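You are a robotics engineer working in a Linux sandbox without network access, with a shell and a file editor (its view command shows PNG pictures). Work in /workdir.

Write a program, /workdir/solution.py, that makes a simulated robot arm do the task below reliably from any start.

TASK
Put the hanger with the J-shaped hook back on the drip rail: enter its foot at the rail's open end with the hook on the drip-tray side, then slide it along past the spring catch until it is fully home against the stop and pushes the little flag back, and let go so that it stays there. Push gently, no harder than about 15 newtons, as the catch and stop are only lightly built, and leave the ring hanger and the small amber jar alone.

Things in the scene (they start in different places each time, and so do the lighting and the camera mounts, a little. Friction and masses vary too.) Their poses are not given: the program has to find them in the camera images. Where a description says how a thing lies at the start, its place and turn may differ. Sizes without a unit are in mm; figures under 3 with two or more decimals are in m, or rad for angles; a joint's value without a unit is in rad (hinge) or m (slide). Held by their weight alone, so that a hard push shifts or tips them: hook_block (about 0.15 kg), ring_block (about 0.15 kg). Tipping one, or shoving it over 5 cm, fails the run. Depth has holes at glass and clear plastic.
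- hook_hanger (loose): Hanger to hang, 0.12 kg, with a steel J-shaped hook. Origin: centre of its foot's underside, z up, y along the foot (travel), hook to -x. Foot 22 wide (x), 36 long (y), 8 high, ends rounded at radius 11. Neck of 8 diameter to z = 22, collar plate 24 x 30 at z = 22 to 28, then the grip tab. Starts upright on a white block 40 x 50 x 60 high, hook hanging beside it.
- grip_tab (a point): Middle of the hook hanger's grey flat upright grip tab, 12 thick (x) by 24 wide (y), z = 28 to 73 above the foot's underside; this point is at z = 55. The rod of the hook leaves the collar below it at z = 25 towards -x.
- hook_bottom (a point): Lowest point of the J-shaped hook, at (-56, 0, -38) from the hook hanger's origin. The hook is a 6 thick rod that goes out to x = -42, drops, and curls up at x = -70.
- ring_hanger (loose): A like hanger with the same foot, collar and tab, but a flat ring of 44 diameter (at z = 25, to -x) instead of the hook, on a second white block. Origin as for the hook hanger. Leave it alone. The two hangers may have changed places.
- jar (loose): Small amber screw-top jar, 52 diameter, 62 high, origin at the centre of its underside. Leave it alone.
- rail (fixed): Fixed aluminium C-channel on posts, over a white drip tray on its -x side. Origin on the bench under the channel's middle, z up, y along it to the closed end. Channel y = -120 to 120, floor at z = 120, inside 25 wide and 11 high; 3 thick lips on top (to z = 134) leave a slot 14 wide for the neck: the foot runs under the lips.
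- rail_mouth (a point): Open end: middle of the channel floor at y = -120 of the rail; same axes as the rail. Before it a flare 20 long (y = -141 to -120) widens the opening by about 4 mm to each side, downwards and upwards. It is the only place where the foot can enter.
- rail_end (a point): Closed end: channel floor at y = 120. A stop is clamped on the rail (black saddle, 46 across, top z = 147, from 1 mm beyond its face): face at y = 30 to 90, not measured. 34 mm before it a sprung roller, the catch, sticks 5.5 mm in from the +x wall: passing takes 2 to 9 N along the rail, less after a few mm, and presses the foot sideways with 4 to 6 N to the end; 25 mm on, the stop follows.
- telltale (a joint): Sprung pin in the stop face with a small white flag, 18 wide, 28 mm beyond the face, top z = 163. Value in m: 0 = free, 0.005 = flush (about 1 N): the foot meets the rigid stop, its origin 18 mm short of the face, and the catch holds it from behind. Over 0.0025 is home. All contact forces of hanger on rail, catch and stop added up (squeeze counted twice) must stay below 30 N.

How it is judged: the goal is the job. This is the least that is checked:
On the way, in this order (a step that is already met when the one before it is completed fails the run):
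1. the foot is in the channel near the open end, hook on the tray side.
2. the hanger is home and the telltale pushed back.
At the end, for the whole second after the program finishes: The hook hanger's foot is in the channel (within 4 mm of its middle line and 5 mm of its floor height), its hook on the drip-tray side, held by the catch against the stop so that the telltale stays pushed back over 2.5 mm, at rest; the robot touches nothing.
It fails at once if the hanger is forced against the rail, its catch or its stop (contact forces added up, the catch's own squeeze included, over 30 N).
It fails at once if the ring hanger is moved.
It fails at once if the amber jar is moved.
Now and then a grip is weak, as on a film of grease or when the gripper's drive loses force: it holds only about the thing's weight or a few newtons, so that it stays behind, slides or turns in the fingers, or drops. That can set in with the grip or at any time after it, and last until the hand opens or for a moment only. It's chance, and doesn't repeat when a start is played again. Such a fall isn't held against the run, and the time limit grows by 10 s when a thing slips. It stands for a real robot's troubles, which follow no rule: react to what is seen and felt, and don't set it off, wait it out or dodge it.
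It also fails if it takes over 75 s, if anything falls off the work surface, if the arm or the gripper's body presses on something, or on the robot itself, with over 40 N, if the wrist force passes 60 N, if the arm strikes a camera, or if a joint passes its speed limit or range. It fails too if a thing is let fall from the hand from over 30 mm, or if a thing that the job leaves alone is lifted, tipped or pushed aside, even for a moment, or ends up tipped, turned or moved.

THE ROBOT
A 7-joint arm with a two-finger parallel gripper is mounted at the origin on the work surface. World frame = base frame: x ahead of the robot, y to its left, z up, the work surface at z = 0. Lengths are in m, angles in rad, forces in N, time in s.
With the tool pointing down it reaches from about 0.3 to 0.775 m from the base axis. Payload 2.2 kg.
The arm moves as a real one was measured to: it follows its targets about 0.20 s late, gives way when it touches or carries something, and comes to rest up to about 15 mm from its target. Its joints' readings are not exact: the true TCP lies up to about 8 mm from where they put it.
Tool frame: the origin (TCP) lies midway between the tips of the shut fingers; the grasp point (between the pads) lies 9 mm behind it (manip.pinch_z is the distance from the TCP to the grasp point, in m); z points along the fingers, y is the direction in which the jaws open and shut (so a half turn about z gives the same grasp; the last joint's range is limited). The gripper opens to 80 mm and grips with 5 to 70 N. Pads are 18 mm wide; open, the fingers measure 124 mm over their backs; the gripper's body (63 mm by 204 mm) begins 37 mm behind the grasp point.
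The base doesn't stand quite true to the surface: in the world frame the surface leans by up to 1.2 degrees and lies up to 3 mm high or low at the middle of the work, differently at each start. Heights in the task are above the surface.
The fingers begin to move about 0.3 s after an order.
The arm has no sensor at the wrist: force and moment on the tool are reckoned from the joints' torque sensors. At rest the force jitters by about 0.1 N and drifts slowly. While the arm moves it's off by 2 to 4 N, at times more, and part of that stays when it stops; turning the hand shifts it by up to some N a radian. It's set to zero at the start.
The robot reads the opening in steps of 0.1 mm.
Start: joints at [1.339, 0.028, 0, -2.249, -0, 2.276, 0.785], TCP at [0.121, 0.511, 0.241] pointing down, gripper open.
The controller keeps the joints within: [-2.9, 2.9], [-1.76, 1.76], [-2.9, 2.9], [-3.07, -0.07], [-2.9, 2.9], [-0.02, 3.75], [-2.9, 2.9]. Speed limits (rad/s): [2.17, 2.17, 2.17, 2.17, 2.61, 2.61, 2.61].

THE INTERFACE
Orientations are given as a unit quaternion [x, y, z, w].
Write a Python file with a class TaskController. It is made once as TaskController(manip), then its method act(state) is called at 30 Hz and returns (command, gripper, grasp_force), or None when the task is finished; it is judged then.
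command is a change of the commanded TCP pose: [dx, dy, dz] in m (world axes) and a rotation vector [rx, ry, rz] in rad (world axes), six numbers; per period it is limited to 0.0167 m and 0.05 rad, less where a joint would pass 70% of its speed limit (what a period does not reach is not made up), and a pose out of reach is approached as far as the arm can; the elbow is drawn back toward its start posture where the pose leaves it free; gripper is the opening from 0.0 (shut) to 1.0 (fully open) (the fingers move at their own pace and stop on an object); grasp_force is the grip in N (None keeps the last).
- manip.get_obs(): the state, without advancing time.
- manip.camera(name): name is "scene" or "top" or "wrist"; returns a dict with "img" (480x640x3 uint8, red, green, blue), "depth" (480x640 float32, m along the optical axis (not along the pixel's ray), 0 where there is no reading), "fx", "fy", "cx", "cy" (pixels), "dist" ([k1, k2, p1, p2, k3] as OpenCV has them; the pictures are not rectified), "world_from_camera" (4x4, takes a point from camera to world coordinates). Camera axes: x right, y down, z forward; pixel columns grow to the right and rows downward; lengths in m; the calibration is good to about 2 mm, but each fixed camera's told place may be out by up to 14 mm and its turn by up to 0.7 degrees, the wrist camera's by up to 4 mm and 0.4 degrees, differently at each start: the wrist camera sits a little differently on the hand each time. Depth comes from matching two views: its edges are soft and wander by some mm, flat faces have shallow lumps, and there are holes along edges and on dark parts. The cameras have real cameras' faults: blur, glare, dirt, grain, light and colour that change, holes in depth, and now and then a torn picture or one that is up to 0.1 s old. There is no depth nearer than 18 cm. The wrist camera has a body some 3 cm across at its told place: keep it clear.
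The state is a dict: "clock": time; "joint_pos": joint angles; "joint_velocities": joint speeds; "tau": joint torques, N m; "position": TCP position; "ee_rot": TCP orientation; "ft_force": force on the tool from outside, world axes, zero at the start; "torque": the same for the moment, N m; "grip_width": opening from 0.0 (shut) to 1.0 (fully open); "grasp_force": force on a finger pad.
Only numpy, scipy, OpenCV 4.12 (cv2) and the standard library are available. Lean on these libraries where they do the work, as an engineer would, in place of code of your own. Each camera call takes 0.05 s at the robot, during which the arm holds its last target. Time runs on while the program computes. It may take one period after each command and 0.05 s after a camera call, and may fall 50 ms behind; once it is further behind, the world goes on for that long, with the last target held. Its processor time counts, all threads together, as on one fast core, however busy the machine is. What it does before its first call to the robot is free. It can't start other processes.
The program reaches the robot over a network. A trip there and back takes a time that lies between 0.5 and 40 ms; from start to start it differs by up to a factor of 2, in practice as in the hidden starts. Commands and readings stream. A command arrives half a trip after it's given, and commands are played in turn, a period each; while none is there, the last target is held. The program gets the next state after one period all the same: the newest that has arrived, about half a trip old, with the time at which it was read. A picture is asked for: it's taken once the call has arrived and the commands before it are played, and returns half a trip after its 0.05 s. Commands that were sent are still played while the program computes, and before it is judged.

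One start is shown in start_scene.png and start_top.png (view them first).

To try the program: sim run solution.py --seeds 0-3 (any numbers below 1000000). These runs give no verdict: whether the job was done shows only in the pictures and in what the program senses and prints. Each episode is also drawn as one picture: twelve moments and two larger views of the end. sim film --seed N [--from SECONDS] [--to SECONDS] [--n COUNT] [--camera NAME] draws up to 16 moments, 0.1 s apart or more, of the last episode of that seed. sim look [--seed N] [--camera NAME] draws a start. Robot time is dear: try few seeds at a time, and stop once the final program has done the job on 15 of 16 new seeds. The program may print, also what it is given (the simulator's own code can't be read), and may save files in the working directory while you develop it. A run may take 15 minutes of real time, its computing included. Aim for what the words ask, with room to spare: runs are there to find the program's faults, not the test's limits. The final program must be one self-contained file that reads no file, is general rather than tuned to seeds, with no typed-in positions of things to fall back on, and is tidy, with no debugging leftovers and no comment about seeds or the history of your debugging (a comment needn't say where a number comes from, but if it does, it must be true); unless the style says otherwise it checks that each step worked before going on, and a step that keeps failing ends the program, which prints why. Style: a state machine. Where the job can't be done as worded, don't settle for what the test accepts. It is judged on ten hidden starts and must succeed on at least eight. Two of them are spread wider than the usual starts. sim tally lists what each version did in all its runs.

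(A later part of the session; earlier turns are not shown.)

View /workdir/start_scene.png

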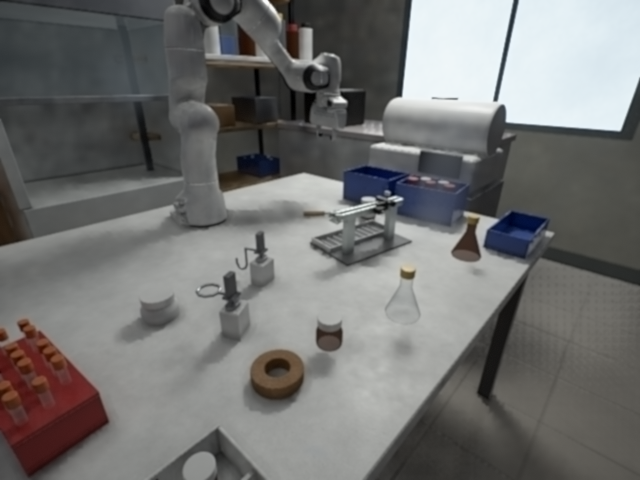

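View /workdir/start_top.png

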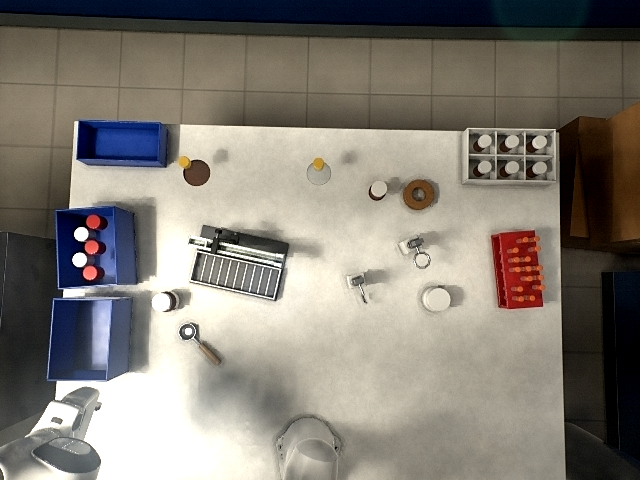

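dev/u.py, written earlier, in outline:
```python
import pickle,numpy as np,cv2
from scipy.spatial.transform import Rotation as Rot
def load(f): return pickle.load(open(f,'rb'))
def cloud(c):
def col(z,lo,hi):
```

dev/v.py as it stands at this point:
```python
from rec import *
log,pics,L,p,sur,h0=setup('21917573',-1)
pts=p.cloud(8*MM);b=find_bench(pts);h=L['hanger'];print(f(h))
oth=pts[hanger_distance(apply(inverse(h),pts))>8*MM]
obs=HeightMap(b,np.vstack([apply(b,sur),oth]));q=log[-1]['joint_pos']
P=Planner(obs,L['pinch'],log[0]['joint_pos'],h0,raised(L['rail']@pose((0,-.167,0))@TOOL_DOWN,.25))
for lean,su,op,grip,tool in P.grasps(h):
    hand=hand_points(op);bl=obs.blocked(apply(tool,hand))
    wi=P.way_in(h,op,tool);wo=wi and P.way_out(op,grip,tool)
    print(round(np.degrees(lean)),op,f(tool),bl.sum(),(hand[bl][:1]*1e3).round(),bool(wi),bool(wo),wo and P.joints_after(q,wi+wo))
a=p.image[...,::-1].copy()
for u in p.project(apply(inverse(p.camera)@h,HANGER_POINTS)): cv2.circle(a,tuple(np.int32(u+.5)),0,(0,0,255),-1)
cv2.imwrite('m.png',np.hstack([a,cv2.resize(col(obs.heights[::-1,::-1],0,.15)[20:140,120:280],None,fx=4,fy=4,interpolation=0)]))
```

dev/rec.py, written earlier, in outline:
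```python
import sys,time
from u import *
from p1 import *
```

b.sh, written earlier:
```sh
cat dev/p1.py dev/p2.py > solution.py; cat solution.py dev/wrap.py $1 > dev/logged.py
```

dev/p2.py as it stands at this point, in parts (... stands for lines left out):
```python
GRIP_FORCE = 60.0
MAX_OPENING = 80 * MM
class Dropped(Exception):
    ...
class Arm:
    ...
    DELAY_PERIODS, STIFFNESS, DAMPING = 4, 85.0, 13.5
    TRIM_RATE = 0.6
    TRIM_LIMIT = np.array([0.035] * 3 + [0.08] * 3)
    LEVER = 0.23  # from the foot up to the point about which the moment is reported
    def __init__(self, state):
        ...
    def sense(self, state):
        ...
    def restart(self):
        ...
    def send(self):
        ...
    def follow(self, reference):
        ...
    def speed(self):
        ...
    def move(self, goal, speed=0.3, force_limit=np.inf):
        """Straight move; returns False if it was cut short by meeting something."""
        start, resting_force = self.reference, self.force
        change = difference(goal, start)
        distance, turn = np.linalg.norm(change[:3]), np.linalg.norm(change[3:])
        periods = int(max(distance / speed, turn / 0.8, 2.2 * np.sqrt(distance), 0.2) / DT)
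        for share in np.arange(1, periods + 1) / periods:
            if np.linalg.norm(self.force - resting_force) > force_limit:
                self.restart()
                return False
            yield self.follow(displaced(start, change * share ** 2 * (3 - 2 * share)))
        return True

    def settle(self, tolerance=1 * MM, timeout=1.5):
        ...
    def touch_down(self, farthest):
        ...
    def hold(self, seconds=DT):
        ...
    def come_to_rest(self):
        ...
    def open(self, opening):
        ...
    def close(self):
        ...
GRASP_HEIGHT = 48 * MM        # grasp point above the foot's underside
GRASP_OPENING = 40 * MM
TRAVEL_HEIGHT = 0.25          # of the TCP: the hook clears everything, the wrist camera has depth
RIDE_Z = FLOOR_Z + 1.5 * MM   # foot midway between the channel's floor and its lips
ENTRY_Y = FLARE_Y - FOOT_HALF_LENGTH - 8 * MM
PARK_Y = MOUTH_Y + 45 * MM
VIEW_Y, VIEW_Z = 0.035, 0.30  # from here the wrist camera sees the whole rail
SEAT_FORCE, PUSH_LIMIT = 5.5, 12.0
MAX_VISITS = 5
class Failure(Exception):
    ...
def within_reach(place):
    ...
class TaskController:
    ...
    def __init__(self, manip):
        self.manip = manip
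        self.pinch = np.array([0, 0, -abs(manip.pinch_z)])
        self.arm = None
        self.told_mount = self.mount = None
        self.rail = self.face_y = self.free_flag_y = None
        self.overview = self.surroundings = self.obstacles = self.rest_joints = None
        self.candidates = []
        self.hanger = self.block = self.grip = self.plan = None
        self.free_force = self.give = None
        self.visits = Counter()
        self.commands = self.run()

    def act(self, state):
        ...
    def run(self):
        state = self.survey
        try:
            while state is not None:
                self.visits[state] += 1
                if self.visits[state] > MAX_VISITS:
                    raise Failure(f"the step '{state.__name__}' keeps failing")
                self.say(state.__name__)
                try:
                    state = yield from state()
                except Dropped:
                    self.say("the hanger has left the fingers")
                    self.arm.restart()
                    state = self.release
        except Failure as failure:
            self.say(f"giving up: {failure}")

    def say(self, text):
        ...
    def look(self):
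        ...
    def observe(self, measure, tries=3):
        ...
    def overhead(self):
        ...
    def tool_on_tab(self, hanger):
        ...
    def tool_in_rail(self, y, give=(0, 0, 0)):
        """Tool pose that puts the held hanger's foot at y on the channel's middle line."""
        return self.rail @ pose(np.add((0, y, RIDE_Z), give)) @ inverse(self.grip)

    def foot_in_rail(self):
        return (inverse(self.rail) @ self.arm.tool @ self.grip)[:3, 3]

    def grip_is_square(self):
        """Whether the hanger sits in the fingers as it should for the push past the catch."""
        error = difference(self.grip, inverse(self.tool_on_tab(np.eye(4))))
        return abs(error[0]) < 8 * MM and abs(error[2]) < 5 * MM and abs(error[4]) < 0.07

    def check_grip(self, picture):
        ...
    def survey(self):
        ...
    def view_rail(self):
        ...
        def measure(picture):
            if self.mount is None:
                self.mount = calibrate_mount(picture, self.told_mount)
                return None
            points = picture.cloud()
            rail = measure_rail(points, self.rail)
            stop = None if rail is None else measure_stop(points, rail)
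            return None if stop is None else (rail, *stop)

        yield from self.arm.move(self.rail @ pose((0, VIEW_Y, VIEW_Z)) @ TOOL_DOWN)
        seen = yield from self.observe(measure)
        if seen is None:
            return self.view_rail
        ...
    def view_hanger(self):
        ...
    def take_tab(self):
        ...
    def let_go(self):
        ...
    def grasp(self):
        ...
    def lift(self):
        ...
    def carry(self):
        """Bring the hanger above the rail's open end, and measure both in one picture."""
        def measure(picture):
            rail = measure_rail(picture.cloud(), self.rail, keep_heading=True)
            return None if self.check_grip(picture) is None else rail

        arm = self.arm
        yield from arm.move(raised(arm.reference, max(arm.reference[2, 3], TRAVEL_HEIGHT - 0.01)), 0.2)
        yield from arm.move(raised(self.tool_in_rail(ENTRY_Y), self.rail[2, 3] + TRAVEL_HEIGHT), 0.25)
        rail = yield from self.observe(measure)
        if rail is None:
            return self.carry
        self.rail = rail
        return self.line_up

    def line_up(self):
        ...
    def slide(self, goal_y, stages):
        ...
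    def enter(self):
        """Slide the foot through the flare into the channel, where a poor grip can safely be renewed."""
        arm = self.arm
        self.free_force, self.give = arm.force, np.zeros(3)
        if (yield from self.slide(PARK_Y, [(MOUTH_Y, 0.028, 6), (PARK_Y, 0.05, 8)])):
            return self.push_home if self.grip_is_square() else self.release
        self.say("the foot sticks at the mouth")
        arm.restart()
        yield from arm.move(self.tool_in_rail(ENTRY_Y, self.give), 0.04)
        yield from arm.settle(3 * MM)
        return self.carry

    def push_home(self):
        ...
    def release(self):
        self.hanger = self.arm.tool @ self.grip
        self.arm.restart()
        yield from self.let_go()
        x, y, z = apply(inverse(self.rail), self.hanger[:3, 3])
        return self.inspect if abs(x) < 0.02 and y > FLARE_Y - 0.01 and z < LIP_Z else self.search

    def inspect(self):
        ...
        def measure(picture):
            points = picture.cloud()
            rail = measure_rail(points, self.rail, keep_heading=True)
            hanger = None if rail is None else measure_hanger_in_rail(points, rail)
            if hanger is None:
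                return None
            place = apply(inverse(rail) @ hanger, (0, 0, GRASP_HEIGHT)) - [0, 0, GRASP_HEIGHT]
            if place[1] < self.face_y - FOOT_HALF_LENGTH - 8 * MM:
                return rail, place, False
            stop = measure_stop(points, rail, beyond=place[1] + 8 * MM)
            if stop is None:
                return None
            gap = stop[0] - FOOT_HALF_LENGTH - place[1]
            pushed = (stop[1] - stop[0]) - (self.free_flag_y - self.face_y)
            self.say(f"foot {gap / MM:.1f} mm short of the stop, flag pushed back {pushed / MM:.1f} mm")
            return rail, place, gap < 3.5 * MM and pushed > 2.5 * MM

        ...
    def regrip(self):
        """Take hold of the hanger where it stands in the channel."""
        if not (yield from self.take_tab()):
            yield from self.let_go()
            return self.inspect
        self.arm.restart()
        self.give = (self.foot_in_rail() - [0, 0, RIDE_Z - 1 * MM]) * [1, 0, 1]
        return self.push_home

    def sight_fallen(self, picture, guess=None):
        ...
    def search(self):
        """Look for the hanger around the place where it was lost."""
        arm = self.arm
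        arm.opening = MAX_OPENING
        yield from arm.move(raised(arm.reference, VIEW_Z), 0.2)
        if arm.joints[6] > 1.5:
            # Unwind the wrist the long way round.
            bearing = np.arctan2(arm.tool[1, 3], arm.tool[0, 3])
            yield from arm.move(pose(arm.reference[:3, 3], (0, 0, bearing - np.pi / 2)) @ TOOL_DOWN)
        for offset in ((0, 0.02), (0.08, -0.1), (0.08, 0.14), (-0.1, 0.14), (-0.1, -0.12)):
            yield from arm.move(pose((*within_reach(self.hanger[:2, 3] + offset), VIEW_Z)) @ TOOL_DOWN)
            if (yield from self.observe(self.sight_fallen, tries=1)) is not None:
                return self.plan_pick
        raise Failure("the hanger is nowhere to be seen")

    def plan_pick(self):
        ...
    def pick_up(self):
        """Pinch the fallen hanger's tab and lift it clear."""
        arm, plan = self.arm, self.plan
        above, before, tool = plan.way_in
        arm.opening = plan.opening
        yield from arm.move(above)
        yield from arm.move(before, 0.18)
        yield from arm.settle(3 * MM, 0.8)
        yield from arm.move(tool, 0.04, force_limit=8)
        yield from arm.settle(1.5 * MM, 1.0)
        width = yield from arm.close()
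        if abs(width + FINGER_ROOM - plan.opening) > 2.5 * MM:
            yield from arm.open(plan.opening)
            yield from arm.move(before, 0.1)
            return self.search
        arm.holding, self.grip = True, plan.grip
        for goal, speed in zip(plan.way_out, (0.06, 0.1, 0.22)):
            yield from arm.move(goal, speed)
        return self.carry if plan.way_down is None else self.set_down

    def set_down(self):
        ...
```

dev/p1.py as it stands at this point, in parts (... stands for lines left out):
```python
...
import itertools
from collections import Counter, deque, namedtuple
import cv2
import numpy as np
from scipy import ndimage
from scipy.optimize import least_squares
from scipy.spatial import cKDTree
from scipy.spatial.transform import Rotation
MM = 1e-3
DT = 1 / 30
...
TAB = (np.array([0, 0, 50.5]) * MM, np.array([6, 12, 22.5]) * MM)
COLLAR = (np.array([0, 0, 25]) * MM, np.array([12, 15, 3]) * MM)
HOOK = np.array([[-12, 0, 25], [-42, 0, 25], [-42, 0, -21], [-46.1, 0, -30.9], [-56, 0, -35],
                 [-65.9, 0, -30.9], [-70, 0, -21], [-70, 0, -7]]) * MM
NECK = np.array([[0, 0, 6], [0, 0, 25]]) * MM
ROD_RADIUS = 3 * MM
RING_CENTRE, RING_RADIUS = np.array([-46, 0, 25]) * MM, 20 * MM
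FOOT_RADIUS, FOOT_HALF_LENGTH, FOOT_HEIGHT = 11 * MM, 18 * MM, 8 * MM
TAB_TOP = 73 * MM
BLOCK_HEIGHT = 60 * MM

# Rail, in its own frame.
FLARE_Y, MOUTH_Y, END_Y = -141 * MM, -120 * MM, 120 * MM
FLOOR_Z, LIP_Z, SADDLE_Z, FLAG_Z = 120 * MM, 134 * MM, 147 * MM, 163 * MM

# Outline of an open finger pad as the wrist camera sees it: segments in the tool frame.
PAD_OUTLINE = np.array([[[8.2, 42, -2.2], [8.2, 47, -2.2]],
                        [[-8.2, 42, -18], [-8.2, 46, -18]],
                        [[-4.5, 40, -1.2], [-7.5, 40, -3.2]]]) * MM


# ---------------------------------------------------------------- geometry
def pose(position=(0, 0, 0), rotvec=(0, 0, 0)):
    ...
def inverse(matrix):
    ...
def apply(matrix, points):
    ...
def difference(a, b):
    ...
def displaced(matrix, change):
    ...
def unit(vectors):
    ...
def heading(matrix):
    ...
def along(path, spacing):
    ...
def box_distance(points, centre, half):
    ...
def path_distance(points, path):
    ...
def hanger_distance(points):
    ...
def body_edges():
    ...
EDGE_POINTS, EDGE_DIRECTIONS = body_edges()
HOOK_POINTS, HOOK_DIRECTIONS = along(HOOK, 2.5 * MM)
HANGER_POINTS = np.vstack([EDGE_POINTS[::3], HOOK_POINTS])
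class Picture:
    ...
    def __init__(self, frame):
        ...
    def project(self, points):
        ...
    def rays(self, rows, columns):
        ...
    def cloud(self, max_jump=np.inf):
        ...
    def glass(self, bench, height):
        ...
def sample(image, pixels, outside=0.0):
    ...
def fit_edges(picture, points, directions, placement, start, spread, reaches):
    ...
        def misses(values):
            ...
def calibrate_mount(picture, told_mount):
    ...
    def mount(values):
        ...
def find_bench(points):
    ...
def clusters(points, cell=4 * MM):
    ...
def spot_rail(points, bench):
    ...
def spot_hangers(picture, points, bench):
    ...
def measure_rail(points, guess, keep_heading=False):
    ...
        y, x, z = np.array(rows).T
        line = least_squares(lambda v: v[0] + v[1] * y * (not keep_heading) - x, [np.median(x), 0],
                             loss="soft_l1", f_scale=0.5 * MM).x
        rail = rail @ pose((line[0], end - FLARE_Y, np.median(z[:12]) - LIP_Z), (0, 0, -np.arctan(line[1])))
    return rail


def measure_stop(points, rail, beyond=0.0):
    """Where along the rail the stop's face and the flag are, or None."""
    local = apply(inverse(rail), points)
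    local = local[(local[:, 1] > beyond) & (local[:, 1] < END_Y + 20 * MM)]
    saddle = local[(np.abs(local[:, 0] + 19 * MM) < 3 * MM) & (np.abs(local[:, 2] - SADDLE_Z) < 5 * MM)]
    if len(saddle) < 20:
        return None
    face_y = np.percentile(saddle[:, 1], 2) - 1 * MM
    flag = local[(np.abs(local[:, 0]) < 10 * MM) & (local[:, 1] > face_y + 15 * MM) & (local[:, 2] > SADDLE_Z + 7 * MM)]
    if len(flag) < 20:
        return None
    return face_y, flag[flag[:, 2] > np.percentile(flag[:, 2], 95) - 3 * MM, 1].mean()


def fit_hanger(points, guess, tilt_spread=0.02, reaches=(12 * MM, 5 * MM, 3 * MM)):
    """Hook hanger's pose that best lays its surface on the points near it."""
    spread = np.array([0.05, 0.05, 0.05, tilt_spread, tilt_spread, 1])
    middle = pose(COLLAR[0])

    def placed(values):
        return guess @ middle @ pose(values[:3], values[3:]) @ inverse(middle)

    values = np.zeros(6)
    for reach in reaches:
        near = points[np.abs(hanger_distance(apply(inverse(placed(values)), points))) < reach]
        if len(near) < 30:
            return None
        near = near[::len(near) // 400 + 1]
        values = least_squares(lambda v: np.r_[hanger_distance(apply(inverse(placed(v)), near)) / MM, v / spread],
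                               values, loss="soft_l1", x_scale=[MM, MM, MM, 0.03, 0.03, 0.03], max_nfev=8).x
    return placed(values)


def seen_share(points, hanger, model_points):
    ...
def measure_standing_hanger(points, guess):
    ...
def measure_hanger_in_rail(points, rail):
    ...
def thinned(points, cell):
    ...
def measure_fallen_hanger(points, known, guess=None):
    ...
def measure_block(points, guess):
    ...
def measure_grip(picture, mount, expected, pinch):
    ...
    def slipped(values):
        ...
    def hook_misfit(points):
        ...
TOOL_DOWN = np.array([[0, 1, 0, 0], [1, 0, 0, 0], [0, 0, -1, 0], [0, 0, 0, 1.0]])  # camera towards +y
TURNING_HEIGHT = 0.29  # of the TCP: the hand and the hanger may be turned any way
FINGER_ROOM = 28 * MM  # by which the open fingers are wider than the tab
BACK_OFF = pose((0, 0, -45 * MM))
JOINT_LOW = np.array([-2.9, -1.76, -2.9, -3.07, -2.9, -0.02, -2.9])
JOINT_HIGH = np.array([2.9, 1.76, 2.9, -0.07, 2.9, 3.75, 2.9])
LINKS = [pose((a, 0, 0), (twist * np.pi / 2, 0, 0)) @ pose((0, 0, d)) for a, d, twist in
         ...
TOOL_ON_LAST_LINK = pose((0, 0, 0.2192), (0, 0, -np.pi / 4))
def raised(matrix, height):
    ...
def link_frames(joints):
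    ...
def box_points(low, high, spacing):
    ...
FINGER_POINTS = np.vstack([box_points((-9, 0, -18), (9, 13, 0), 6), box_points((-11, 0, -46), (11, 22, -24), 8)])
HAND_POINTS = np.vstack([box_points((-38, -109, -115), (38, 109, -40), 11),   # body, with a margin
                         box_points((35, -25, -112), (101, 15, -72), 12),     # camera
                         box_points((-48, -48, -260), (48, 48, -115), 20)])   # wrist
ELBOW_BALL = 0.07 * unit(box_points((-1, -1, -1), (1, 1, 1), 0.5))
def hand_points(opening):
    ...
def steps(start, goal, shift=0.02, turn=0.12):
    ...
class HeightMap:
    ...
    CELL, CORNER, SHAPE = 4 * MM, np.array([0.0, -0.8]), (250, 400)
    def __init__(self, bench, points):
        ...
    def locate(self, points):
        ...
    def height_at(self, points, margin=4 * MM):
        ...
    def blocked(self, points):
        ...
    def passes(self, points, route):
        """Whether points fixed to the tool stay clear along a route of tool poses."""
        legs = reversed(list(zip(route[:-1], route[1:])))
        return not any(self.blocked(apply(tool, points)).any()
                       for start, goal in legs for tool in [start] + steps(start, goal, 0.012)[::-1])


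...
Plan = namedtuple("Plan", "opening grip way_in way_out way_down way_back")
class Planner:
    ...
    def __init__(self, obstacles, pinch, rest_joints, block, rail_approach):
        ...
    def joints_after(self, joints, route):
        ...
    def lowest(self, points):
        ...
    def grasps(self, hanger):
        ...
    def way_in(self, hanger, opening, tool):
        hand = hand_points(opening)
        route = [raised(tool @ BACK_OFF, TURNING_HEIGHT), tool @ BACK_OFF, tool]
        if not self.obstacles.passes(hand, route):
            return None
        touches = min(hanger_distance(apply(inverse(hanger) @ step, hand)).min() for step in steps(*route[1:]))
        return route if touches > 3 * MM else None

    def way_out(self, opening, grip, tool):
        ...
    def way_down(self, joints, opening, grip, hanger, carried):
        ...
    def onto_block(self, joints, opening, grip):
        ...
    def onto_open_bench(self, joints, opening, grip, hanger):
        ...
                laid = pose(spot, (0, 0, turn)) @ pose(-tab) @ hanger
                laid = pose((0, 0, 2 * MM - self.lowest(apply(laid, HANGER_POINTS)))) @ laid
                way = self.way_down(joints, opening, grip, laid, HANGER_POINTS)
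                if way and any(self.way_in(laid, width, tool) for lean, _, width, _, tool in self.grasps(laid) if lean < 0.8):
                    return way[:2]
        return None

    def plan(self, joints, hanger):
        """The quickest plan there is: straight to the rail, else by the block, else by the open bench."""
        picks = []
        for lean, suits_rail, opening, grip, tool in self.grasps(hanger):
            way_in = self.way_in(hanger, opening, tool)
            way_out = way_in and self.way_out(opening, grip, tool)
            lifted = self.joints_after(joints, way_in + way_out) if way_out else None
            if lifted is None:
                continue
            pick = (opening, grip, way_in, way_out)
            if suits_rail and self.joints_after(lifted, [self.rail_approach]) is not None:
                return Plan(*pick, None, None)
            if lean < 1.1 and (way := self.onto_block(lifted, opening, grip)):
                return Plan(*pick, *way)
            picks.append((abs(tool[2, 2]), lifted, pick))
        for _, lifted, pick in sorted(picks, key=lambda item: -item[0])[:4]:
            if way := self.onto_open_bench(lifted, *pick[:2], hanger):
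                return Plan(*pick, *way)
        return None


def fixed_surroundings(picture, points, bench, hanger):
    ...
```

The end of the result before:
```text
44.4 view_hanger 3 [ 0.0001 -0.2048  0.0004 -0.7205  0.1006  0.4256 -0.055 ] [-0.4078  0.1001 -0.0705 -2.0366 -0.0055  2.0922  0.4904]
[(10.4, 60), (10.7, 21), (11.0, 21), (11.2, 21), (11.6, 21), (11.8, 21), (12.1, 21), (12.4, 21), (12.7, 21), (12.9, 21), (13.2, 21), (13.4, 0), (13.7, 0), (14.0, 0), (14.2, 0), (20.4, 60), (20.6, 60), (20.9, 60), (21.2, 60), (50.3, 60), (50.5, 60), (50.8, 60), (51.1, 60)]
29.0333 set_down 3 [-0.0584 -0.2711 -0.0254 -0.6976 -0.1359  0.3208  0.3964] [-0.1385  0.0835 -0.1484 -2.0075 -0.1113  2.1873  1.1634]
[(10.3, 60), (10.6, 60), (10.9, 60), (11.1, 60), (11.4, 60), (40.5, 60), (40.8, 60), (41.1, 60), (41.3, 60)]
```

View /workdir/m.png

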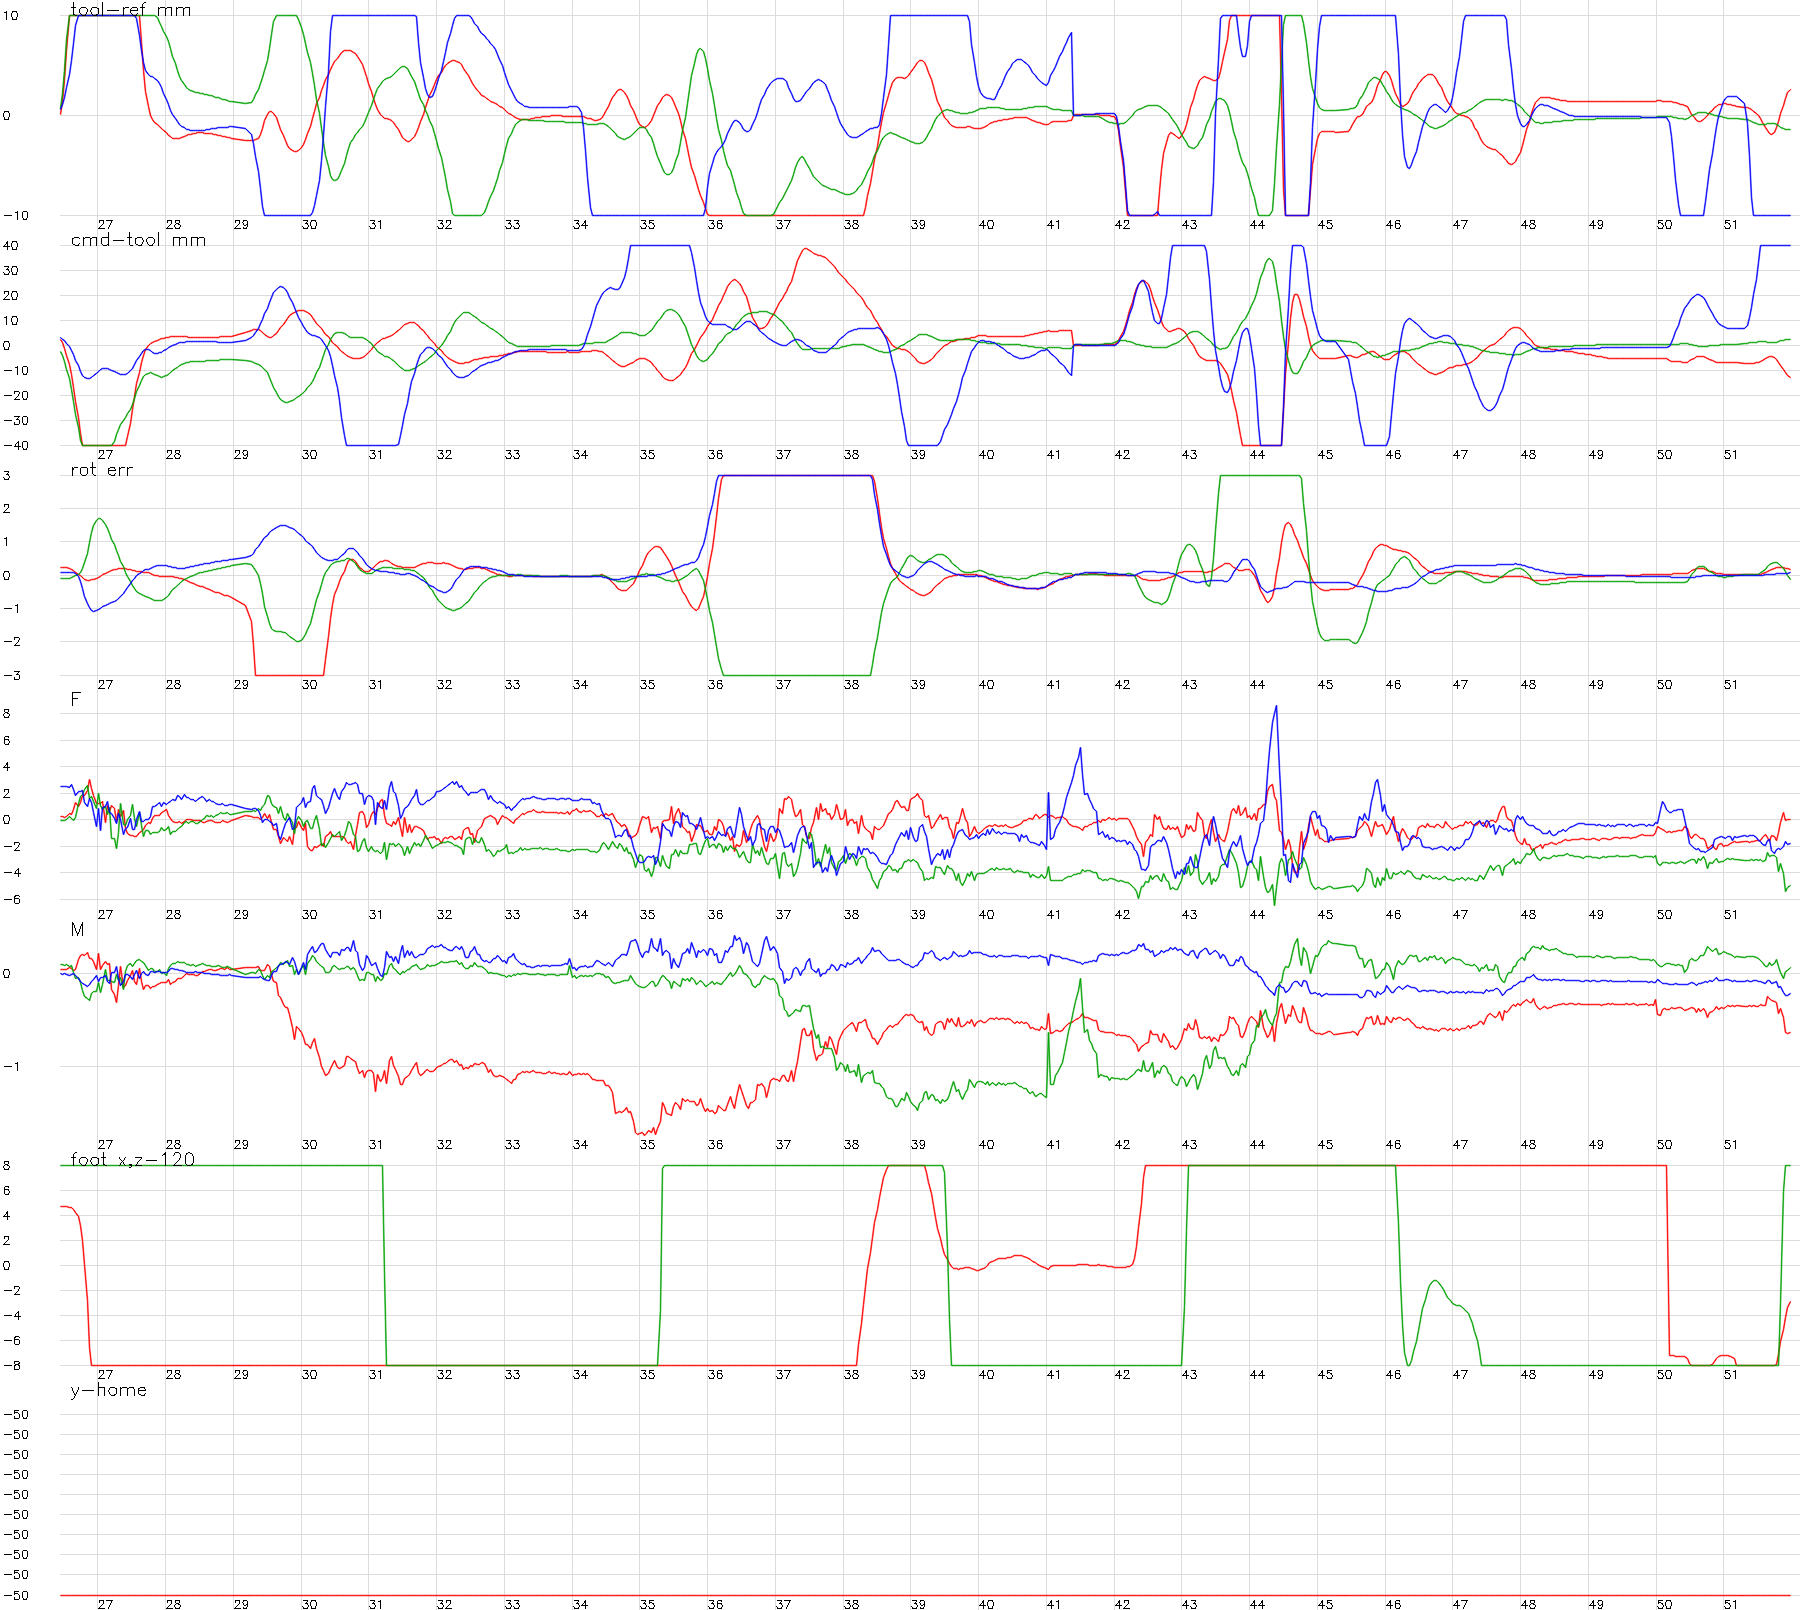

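```bash
cd /workdir; cat > dev/v.py <<'E'
from u import *
import glob,p1
from p1 import *
for i in range(8):
    d=load(f'data/cap{i}.pkl')
    for n in('top','scene','wrist'):
        I=[c['img'].astype(float).mean(2) for c in d[n]];I=[a/a.mean() for a in I];D=[c['depth'] for c in d[n]]
        for a,b in((0,1),(1,2)):
            r=np.abs(cv2.blur(I[a]-I[b],(3,3))).mean(1);dd=(np.abs(D[a]-D[b])>.02).mean(1)
            if r.max()>3*np.median(r): print(i,n,a,b,r.max().round(3),np.median(r).round(3),np.nonzero(r>2.5*np.median(r))[0][[0,-1]],dd.max().round(2),np.median(dd).round(2))
E
python3 dev/v.py; cat > dev/marg.py <<'E'
from u import *
import glob,p1,sys
from p1 import *
fe=p1.fit_edges;last={}
def w(*a):
    r=fe(*a);last.update(m=r[1],rough=a[4],v=r[0]);return r
p1.fit_edges=w
S=[]
for fn in sorted(glob.glob('data/run_*'))[int(sys.argv[1]):]:
    log,pics,ev=load(fn);L=log[-1];o=fn[-12:-4]
    m=calibrate_mount(Picture(pics[0][3]),L['told_mount']);S.append(last['v']);o+=' cal %.2f'%last['m']
    for n,name,t,c,s in pics:
        if name in('lift','carry','line_up'):
            last.clear();g=measure_grip(Picture(c),L['mount'],s['grip'],L['pinch'])
            o+=' | %s %.2f %s'%(name[:3],last['m'],np.round(last['v']*[1e3,1e3,1e3,57]).astype(int)[[0,2,3]]) if last else ' | None'
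    print(o[:200])
print(np.mean(S,0)*1e3,np.std(S,0)*1e3)
E
python3 dev/marg.py 2
```

```text
6 scene 1 2 0.017 0.005 [143 145] 0.42 0.12
21877569 cal 0.83 | lif 0.65 [2 0 0] | car 0.78 [0 0 0] | lin 0.77 [0 0 0]
21877983 cal 1.00 | lif 0.79 [1 2 1] | car 0.77 [0 0 0] | lin 0.84 [0 0 0]
21878352 cal 1.00 | lif 0.78 [1 0 0] | car 0.78 [0 0 0] | lin 0.78 [0 0 0]
21878485 cal 0.83 | lif 0.78 [2 0 1] | car 0.74 [ 1 -1  0] | lin 0.84 [0 0 0]
21886331 cal 0.89 | lif 0.71 [ 4 -1 -1]
21886857 cal 1.00 | lif 0.74 [1 0 0] | car 0.79 [0 0 1]
21887170 cal 0.83 | lif 0.69 [ 1 -1  1] | car 0.74 [ 1  0 -1]
21887200 cal 1.00 | lif 0.73 [3 0 0] | None | None
21917573 cal 0.83 | lif 0.70 [ 2 -1  0] | None | None | None
21926335 cal 1.00 | lif 0.67 [ 2 -1  0] | car 0.71 [0 0 0] | lif 0.73 [ 1 -1  0] | car 0.73 [0 0 0] | lin 0.76 [0 0 0]
21927657 cal 1.00 | lif 0.68 [1 2 1] | car 0.69 [ 1 -1  0] | None | None | lif 0.75 [2 0 0] | car 0.70 [0 0 0] | lin 0.73 [0 0 0]
21928177 cal 0.89 | lif 0.78 [3 0 0] | lif 0.67 [ 4 -1  0] | lif 0.62 [-1  0  0] | car 0.76 [0 0 0] | lin 0.73 [0 0 0]
[ 0.1356 -0.1386 -0.0496 -1.1888] [1.1934 1.1387 1.6648 2.4296]
```

```bash
cd /workdir; cat > dev/v.py <<'E'
from u import *
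import glob
d=load('data/cap6.pkl')['scene'];cv2.imwrite('m.png',np.vstack([np.hstack([c['img'][60:260,:,::-1],col(c['depth'],.3,2.5)[60:260]]) for c in d]))
for fn in sorted(glob.glob('data/run_*')):
    log,pics,ev=load(fn)
    for i,(n,name,t,c,s) in enumerate(pics):
        g=c['img'].astype(np.float32).mean(2);r=np.abs(np.diff(cv2.blur(g,(5,1)),axis=0)).mean(1)
        from scipy.ndimage import median_filter
        q=r/median_filter(r,9)
        if q.max()>2.2: print(fn,i,n,name,q.max().round(1),q.argmax())
E
python3 dev/v.py
```

View /workdir/m.png

```text
data/run_21841286.pkl 0 wrist survey 5.1 373
data/run_21841286.pkl 1 top survey 6.0 134
data/run_21841286.pkl 2 wrist view_rail 3.6 282
data/run_21841286.pkl 3 wrist view_hanger 3.5 248
data/run_21841286.pkl 4 wrist lift 5.9 346
data/run_21841286.pkl 5 wrist carry 4.6 341
data/run_21841286.pkl 6 wrist carry 3.8 341
data/run_21841286.pkl 7 wrist carry 4.8 341
data/run_21841286.pkl 8 wrist carry 5.3 341
data/run_21841286.pkl 9 wrist carry 5.3 341
data/run_21841286.pkl 10 wrist carry 5.7 341
data/run_21841286.pkl 11 wrist carry 5.1 341
data/run_21841286.pkl 12 wrist carry 5.1 341
data/run_21841286.pkl 13 wrist carry 4.8 341
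data/run_21841286.pkl 14 wrist carry 5.3 341
data/run_21841286.pkl 15 wrist carry 5.2 341
data/run_21841286.pkl 16 wrist line_up 8.7 238
data/run_21841286.pkl 17 wrist inspect 3.2 176
data/run_21846463.pkl 0 wrist survey 4.4 460
data/run_21846463.pkl 1 top survey 5.7 397
data/run_21846463.pkl 2 wrist view_rail 2.5 370
data/run_21846463.pkl 3 wrist view_hanger 2.3 370
data/run_21846463.pkl 5 wrist lift 3.2 460
data/run_21846463.pkl 7 wrist lift 3.1 360
data/run_21846463.pkl 8 wrist carry 3.1 342
data/run_21846463.pkl 9 wrist carry 3.2 342
data/run_21846463.pkl 10 wrist carry 3.3 342
data/run_21846463.pkl 11 wrist carry 3.6 342
data/run_21846463.pkl 12 wrist carry 3.7 342
data/run_21846463.pkl 13 wrist carry 3.6 342
data/run_21846463.pkl 14 wrist carry 3.0 342
data/run_21846463.pkl 15 wrist line_up 6.2 360
data/run_21846463.pkl 16 wrist inspect 2.4 460
data/run_21877569.pkl 0 wrist survey 3.1 366
data/run_21877569.pkl 1 top survey 4.5 137
data/run_21877569.pkl 2 wrist view_rail 2.7 270
data/run_21877569.pkl 3 wrist view_hanger 2.8 366
data/run_21877569.pkl 4 wrist lift 3.0 367
data/run_21877569.pkl 5 wrist carry 5.3 336
data/run_21877569.pkl 6 wrist line_up 6.3 336
data/run_21877569.pkl 7 wrist inspect 3.4 270
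data/run_21877983.pkl 0 wrist survey 3.2 373
data/run_21877983.pkl 1 top survey 3.5 389
data/run_21877983.pkl 2 wrist view_rail 3.4 313
data/run_21877983.pkl 3 wrist view_hanger 2.9 373
data/run_21877983.pkl 4 wrist lift 3.2 360
data/run_21877983.pkl 5 wrist carry 4.8 342
data/run_21877983.pkl 6 wrist line_up 6.8 373
data/run_21877983.pkl 7 wrist inspect 3.6 236
data/run_21878352.pkl 0 wrist survey 3.9 440
data/run_21878352.pkl 1 top survey 9.6 133
data/run_21878352.pkl 2 wrist view_rail 2.6 313
data/run_21878352.pkl 3 wrist view_hanger 2.3 440
data/run_21878352.pkl 4 wrist lift 2.9 348
data/run_21878352.pkl 5 wrist carry 3.2 330
data/run_21878352.pkl 6 wrist line_up 4.9 233
data/run_21878352.pkl 7 wrist inspect 2.6 288
data/run_21878485.pkl 0 wrist survey 4.9 355
data/run_21878485.pkl 1 top survey 12.6 389
data/run_21878485.pkl 2 wrist view_rail 2.9 293
data/run_21878485.pkl 3 wrist view_hanger 3.7 355
data/run_21878485.pkl 4 wrist lift 4.0 349
data/run_21878485.pkl 5 wrist carry 6.8 331
data/run_21878485.pkl 6 wrist line_up 8.0 331
data/run_21878485.pkl 7 wrist inspect 3.1 270
data/run_21886331.pkl 0 wrist survey 4.6 366
data/run_21886331.pkl 1 top survey 4.7 186
data/run_21886331.pkl 2 wrist view_rail 2.7 271
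data/run_21886331.pkl 3 wrist view_hanger 2.9 275
data/run_21886331.pkl 4 wrist lift 4.4 355
data/run_21886331.pkl 8 wrist search 8.4 366
data/run_21886857.pkl 0 wrist survey 3.4 457
data/run_21886857.pkl 3 wrist view_hanger 5.2 367
data/run_21886857.pkl 4 wrist lift 2.4 457
data/run_21886857.pkl 5 wrist carry 2.8 351
data/run_21886857.pkl 6 wrist search 3.2 94
data/run_21886857.pkl 7 wrist search 2.8 94
data/run_21886857.pkl 8 wrist search 2.9 64
data/run_21886857.pkl 9 wrist search 8.0 367
data/run_21887170.pkl 0 wrist survey 3.3 368
data/run_21887170.pkl 1 top survey 7.4 387
data/run_21887170.pkl 2 wrist view_rail 2.6 306
data/run_21887170.pkl 3 wrist view_hanger 3.3 368
data/run_21887170.pkl 4 wrist lift 3.7 356
data/run_21887170.pkl 5 wrist carry 5.5 344
data/run_21887170.pkl 6 wrist search 2.9 77
data/run_21887170.pkl 7 wrist search 2.9 77
data/run_21887170.pkl 8 wrist search 2.8 77
data/run_21887170.pkl 9 wrist search 4.7 370
data/run_21887200.pkl 0 wrist survey 3.4 462
data/run_21887200.pkl 1 top survey 5.7 393
data/run_21887200.pkl 2 wrist view_rail 2.2 262
data/run_21887200.pkl 3 wrist view_hanger 2.6 371
data/run_21887200.pkl 4 wrist lift 3.0 357
data/run_21887200.pkl 10 wrist search 4.4 463
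data/run_21917573.pkl 0 wrist survey 3.3 368
data/run_21917573.pkl 1 top survey 7.4 387
data/run_21917573.pkl 2 wrist view_rail 2.5 306
data/run_21917573.pkl 3 wrist view_hanger 3.3 368
data/run_21917573.pkl 4 wrist lift 2.9 359
data/run_21917573.pkl 5 wrist carry 2.3 369
data/run_21917573.pkl 6 wrist carry 2.4 98
data/run_21917573.pkl 7 wrist carry 2.7 106
data/run_21917573.pkl 8 wrist search 2.3 369
data/run_21917573.pkl 9 wrist plan_pick 3.5 368
data/run_21926335.pkl 0 wrist survey 3.4 457
data/run_21926335.pkl 3 wrist view_hanger 5.4 367
data/run_21926335.pkl 4 wrist lift 2.9 362
data/run_21926335.pkl 5 wrist carry 3.1 362
data/run_21926335.pkl 7 wrist plan_pick 3.8 367
data/run_21926335.pkl 8 wrist view_hanger 3.9 367
data/run_21926335.pkl 9 wrist lift 2.6 348
data/run_21926335.pkl 10 wrist carry 3.1 102
data/run_21926335.pkl 11 wrist line_up 3.1 354
data/run_21926335.pkl 12 wrist inspect 2.7 299
data/run_21927657.pkl 0 wrist survey 3.4 462
data/run_21927657.pkl 1 top survey 5.7 393
data/run_21927657.pkl 3 wrist view_hanger 2.3 371
data/run_21927657.pkl 4 wrist lift 2.4 462
data/run_21927657.pkl 5 wrist carry 3.5 360
data/run_21927657.pkl 6 wrist line_up 4.8 371
data/run_21927657.pkl 7 wrist line_up 4.3 371
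data/run_21927657.pkl 10 wrist plan_pick 2.5 371
data/run_21927657.pkl 11 wrist view_hanger 2.3 370
data/run_21927657.pkl 12 wrist lift 3.5 361
data/run_21927657.pkl 13 wrist carry 3.6 342
data/run_21927657.pkl 14 wrist line_up 3.4 342
data/run_21928177.pkl 0 wrist survey 4.6 366
data/run_21928177.pkl 1 top survey 4.7 186
data/run_21928177.pkl 2 wrist view_rail 2.7 271
data/run_21928177.pkl 3 wrist view_hanger 3.2 275
data/run_21928177.pkl 4 wrist lift 7.7 354
data/run_21928177.pkl 5 wrist view_hanger 3.0 366
data/run_21928177.pkl 6 wrist lift 4.0 354
data/run_21928177.pkl 8 wrist plan_pick 3.4 366
data/run_21928177.pkl 9 wrist view_hanger 3.9 366
data/run_21928177.pkl 11 wrist carry 4.7 351
data/run_21928177.pkl 12 wrist line_up 7.3 351
data/run_21928177.pkl 13 wrist inspect 3.0 297
```

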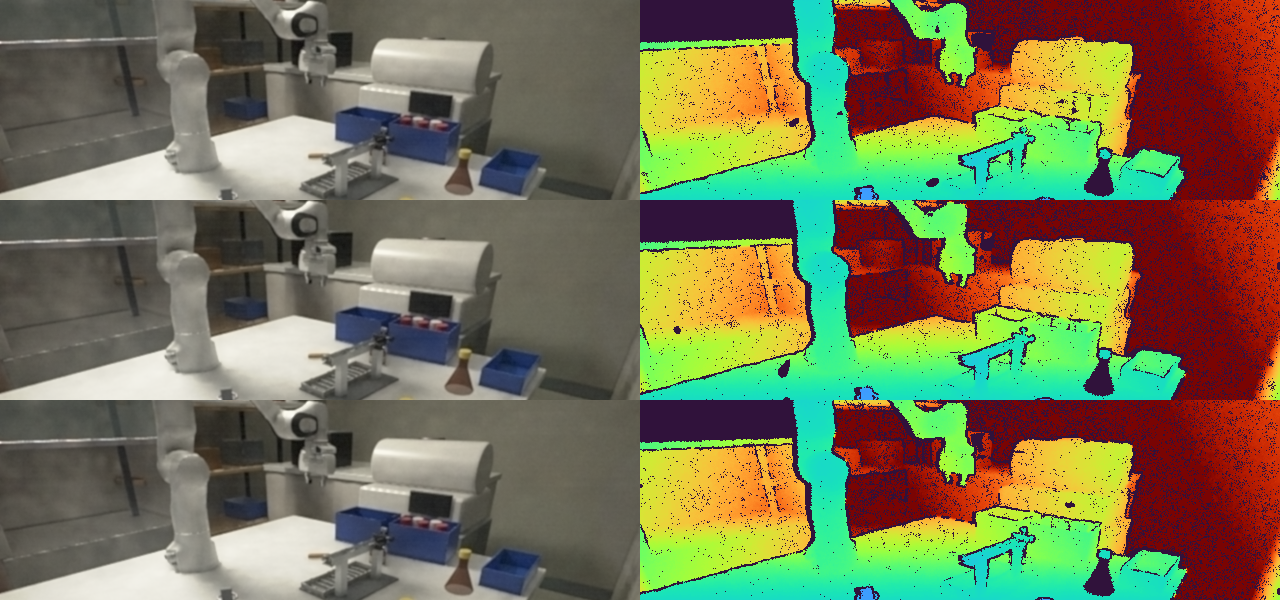

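```bash
cd /workdir; cat > dev/v.py <<'E'
from u import *
import glob
from p1 import *
for fn in sorted(glob.glob('data/run_*'))[2:]:
    log,pics,ev=load(fn);L=log[-1];P=[l for l in log if l['name']=='push_home']
    o=[L['face_y'],L['free_flag_y']-L['face_y']]
    if P:
        l=P[-1];o+=list((inverse(l['rail'])@pose(l['position'],Rot.from_quat(l['ee_rot']).as_rotvec())@l['grip'])[:3,3]-[0,L['face_y']-.018,.12])
    print(fn,np.round(np.array(o)*1e3,1))
E
python3 dev/v.py
python3 - <<'E'
s=open('dev/p1.py').read()
def rep(a,b,new):
    global s
    i=s.index(a);j=s.index(b,i) if b else len(s);s=s[:i]+new+s[j:]
rep("def measure_stop","def fit_hanger",'''def measure_stop(points, rail, beyond=0.0):
    """Where along the rail the stop's face and the flag are; either is None if it is not seen."""
    local = apply(inverse(rail), points)
    local = local[(local[:, 1] > beyond) & (local[:, 1] < END_Y + 20 * MM)]
    saddle = local[(np.abs(local[:, 0] + 19 * MM) < 3 * MM) & (np.abs(local[:, 2] - SADDLE_Z) < 5 * MM)]
    flag = local[(np.abs(local[:, 0]) < 10 * MM) & (local[:, 1] > beyond + 20 * MM) & (np.abs(local[:, 2] - FLAG_Z) < 8 * MM)]
    if len(flag) < 20:
        return None, None
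    flag_y = flag[flag[:, 2] > np.percentile(flag[:, 2], 95) - 3 * MM, 1].mean()
    face_y = np.percentile(saddle[:, 1], 2) - 1 * MM if len(saddle) >= 60 else np.inf
    return face_y if -3 * MM < flag_y - face_y - FLAG_OFFSET < 8 * MM else None, flag_y


''')
s=s.replace("147 * MM, 163 * MM\n","147 * MM, 163 * MM\nFLAG_OFFSET = 28 * MM  # of the free flag beyond the stop's face\n")
s=s.replace('''    def plan(self, joints, hanger):
        """The quickest plan there is: straight to the rail, else by the block, else by the open bench."""
        picks = []
        for lean, suits_rail, opening, grip, tool in self.grasps(hanger):
''','''    def plan(self, joints, hanger):
        """The quickest plan there is: straight to the rail, else by the block, else by the open bench.

        Where there is no room for a square grasp, a skewed one turns the hanger as the jaws shut.
        """
        tab = pose(apply(hanger, TAB[0]))
        for skew in np.radians([0, 15, -15, 25, -25]):
            skewed = tab @ pose(rotvec=(0, 0, skew)) @ inverse(tab) @ hanger
            if plan := self.plan_with(joints, hanger, skewed, allow_rail=skew == 0):
                return plan
        return None

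    def plan_with(self, joints, hanger, skewed, allow_rail):
        picks = []
        for lean, suits_rail, opening, grip, tool in self.grasps(skewed):
''').replace("if suits_rail and self.joints_after","if suits_rail and allow_rail and self.joints_after").replace("*pick[:2], hanger)","*pick[:2], skewed)")
s=s.replace("""        if not self.obstacles.passes(hand, route):""","""        if not self.obstacles.passes(hand, route):""")
s=s.replace("""for tool in [start] + steps(start, goal, 0.012)[::-1])""","""for tool in steps(start, goal, 0.012)[::-1] + [start])""")
open('dev/p1.py','w').write(s)

s=open('dev/p2.py').read()
s=s.replace("""        distance, turn = np.linalg.norm(change[:3]), np.linalg.norm(change[3:])
        periods = int(max(distance / speed, turn / 0.8, 2.2 * np.sqrt(distance), 0.2) / DT)
""","""        distance, turn = np.linalg.norm(change[:3]), np.linalg.norm(change[3:])
        swing = self.LEVER * np.linalg.norm(goal[:3, 2] - start[:3, 2])
        periods = int(max((distance + 1.5 * swing) / speed, turn / 0.8, 2.2 * np.sqrt(distance), 0.2) / DT)
""")
s=s.replace("""            stop = None if rail is None else measure_stop(points, rail)
            return None if stop is None else (rail, *stop)
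""","""            if rail is None:
                return None
            face_y, flag_y = measure_stop(points, rail)
            return None if flag_y is None else (rail, face_y or flag_y - FLAG_OFFSET, flag_y)
""")
s=s.replace("""            stop = measure_stop(points, rail, beyond=place[1] + 8 * MM)
            if stop is None:
                return None
            gap = stop[0] - FOOT_HALF_LENGTH - place[1]
            pushed = (stop[1] - stop[0]) - (self.free_flag_y - self.face_y)
""","""            face_y, flag_y = measure_stop(points, rail, beyond=place[1] + 8 * MM)
            if flag_y is None:
                return None
            face_y = face_y or self.face_y
            gap = face_y - FOOT_HALF_LENGTH - place[1]
            pushed = (flag_y - face_y) - (self.free_flag_y - self.face_y)
""")
s=s.replace("""                    state = self.release
""","""                    self.hanger = self.arm.tool @ self.grip
                    self.arm.holding = False
                    state = self.release if self.in_channel() else self.search
""")
s=s.replace("""        x, y, z = apply(inverse(self.rail), self.hanger[:3, 3])
        return self.inspect if abs(x) < 0.02 and y > FLARE_Y - 0.01 and z < LIP_Z else self.search
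""","""        return self.inspect
""")
s=s.replace("    def grip_is_square",'''    def in_channel(self):
        """Whether the hanger, as last known, has its foot in the channel or the flare."""
        x, y, z = apply(inverse(self.rail), self.hanger[:3, 3])
        return abs(x) < 15 * MM and FLARE_Y - 10 * MM < y < END_Y and abs(z - FLOOR_Z) < 10 * MM

    def grip_is_square''')
s=s.replace("""                return self.plan_pick
""","""                return self.inspect if self.in_channel() else self.plan_pick
""")
s=s.replace("return self.push_home if self.grip_is_square() else self.release","return self.push_home if self.grip_is_square() and arm.squeeze > GRIP_FORCE / 2 else self.release")
s=s.replace("""        yield from arm.move(self.tool_in_rail(ENTRY_Y, self.give), 0.04)
""","""        if not (yield from arm.move(self.tool_in_rail(ENTRY_Y, self.give), 0.04, force_limit=PUSH_LIMIT + 3)):
            raise Failure("the foot is jammed in the mouth")
""")
s=s.replace("if abs(width + FINGER_ROOM - plan.opening) > 2.5 * MM:","if not -2.5 * MM < width - (plan.opening - FINGER_ROOM) < 8 * MM:")
open('dev/p2.py','w').write(s)
E
cat > dev/v.py <<'E'
from rec import *
log,pics,L,p,sur,h0=setup('21917573',-1)
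pts=p.cloud(8*MM);b=find_bench(pts);h=L['hanger'];print(f(h))
oth=pts[hanger_distance(apply(inverse(h),pts))>8*MM]
obs=HeightMap(b,np.vstack([apply(b,sur),oth]));q=log[-1]['joint_pos']
P=Planner(obs,L['pinch'],log[0]['joint_pos'],h0,raised(L['rail']@pose((0,-.167,0))@TOOL_DOWN,.25))
t0=time.time();pl=P.plan(q,h);print(time.time()-t0,pl and (pl[0],f(pl[1]),[[f(x) for x in w] for w in pl[2:] if w]))
E
python3 dev/v.py
cat > dev/weak.py <<'E'

_Logged=TaskController
class TaskController(_Logged):
    t0=None;over=False
    def act(s,st):
        r=super().act(st)
        if s.t0 is None and s.name=='carry':
            h=s.face_y*1e6%1; s.kind=int(s.face_y*1e8)%2; s.t0=st['clock']+(h*13 if s.kind else 1); print('inject',s.kind,s.t0)
        if r is not None and s.t0 and s.t0<st['clock'] and not s.over:
            if not s.arm.holding: s.over=True
            elif s.kind: r=(r[0],.158,5); s.over=st['clock']>s.t0+.05
            else: r=(r[0],r[1],5); s.arm.squeeze=60
        return r
_sense=Arm.sense
def _s(a,st): _sense(a,st); a.squeeze=60
Arm.sense=_s
E
sh dev/b.sh dev/weak.py; sim run dev/logged.py --seeds 10-13 | cut -c1-150
```

```text
data/run_21877569.pkl [37.2 27.4  1.1  2.1  3.6]
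data/run_21877983.pkl [66.2 27.7  0.8  2.2  2.6]
data/run_21878352.pkl [34.4 27.9  0.1  1.7  1.6]
data/run_21878485.pkl [69.4 26.8  0.8  0.4  2.9]
data/run_21886331.pkl [50.1 26.4]
data/run_21886857.pkl [75.5 27.4]
data/run_21887170.pkl [84.8 26.4]
data/run_21887200.pkl [91.3 27.1]
data/run_21917573.pkl [84.5 26.8]
data/run_21926335.pkl [76.1 27.   2.8  0.1  2.9]
data/run_21927657.pkl [90.2 27.8  0.4  3.1  4.9]
data/run_21928177.pkl [50.7 27.4  0.7  0.7  5.1]
[697.2 125.4   7.7   1.9  30.  -62. ]
0.1774134635925293 (np.float64(0.052000000000000005), array([ 12.9,   0. ,  39.5, 180. , -15. , 180. ]), [[array([ 713.6,   95.6,  290. , -180. ,  -15. ,  132. ]), array([ 713.6,   95.6,   86. , -180. ,  -15. ,  132. ]), array([ 705.8,  104.2,   42.5, -180. ,  -15. ,  132. ])], [array([ 705.8,  104.2,   62.5, -180. ,  -15. ,  132. ]), array([ 705.8,  104.2,   62.5, -180. ,  -15. ,  132. ]), array([ 705.8,  104.2,  290. , -180. ,  -15. ,  132. ])], [array([ 427.9, -293.8,  290. , -179.1,   16.2,  145.8]), array([ 427.9, -293.8,  116.1, -179.1,   16.2,  145.8])], [array([ 417.9, -286.1,  149.3, -179.1,   16.2,  145.8]), array([ 417.9, -286.1,  290. , -179.1,   16.2,  145.8])]])
seed 10: ran (30.27 s, 0.47 s of it while the program computed)
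  peaks (forces smoothed over 0.04 s; joint_speed as a share of its limit): {'wrist_N': 7.27, 'joint_speed': 0.42}
  printed:
      0.0 s  survey
      0.1 s  view_rail
      4.1 s  view_hanger
      6.1 s  grasp
     10.1 s  lift
     11.3 s  carry
    inject 0 12.275
     13.7 s  line_up
     16.2 s  enter
     19.3 s  push_home
     26.2 s  release
     27.4 s  inspect
     28.8 s  foot -3.2 mm short of the stop, flag pushed back 5.0 mm
     28.9 s  the hanger is home
    /workdir/data/run_21953187.pkl
seed 11: ran (28.73 s, 0.3 s of it while the program computed)
  peaks (forces smoothed over 0.04 s; joint_speed as a share of its limit): {'wrist_N': 6.06, 'joint_speed': 0.55}
  printed:
      0.0 s  survey
      0.1 s  view_rail
      3.0 s  view_hanger
      5.9 s  grasp
     10.0 s  lift
     11.2 s  carry
    inject 1 21.869069521048967
     14.2 s  line_up
     16.1 s  enter
     19.1 s  push_home
     24.9 s  release
     26.1 s  inspect
     27.2 s  foot 0.6 mm short of the stop, flag pushed back 5.6 mm
     27.4 s  the hanger is home
    /workdir/data/run_21952961.pkl
seed 12: ran (47.68 s, 0.66 s of it while the program computed)
  peaks (forces smoothed over 0.04 s; joint_speed as a share of its limit): {'wrist_N': 12.48, 'joint_speed': 0.69}
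  printed:
      0.0 s  survey
      0.1 s  view_rail
      2.7 s  view_hanger
      6.0 s  view_hanger
      9.4 s  grasp
     15.2 s  lift
     16.4 s  carry
    inject 0 17.375
     20.8 s  line_up
     24.1 s  enter
     27.2 s  push_home
     31.6 s  release
     32.8 s  inspect
     34.4 s  regrip
     39.2 s  push_home
     43.4 s  release
     44.7 s  inspect
     46.1 s  foot 0.3 mm short of the stop, flag pushed back 3.8 mm
     46.3 s  the hanger is home
    /workdir/data/run_21956425.pkl
seed 13: ran (35.11 s, 0.54 s of it while the program computed)
  peaks (forces smoothed over 0.04 s; joint_speed as a share of its limit): {'wrist_N': 6.56, 'joint_speed': 0.46}
  printed:
      0.0 s  survey
      0.1 s  view_rail
      3.9 s  view_hanger
      6.5 s  grasp
     10.6 s  lift
     11.7 s  carry
    inject 0 12.6917
     14.5 s  line_up
     16.8 s  enter
     19.9 s  release
     21.1 s  inspect
     22.5 s  regrip
     25.5 s  push_home
     31.1 s  release
     32.3 s  inspect
     33.6 s  foot 0.5 mm short of the stop, flag pushed back 5.8 mm
     33.8 s  the hanger is home
    /workdir/data/run_21954625.pkl
seed 10 drawn, picture: /workdir/pics/film_27_10.png
seed 11 drawn, picture: /workdir/pics/film_27_11.png
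seed 12 drawn, picture: /workdir/pics/film_27_12.png
seed 13 drawn, picture: /workdir/pics/film_27_13.png
4 run
```

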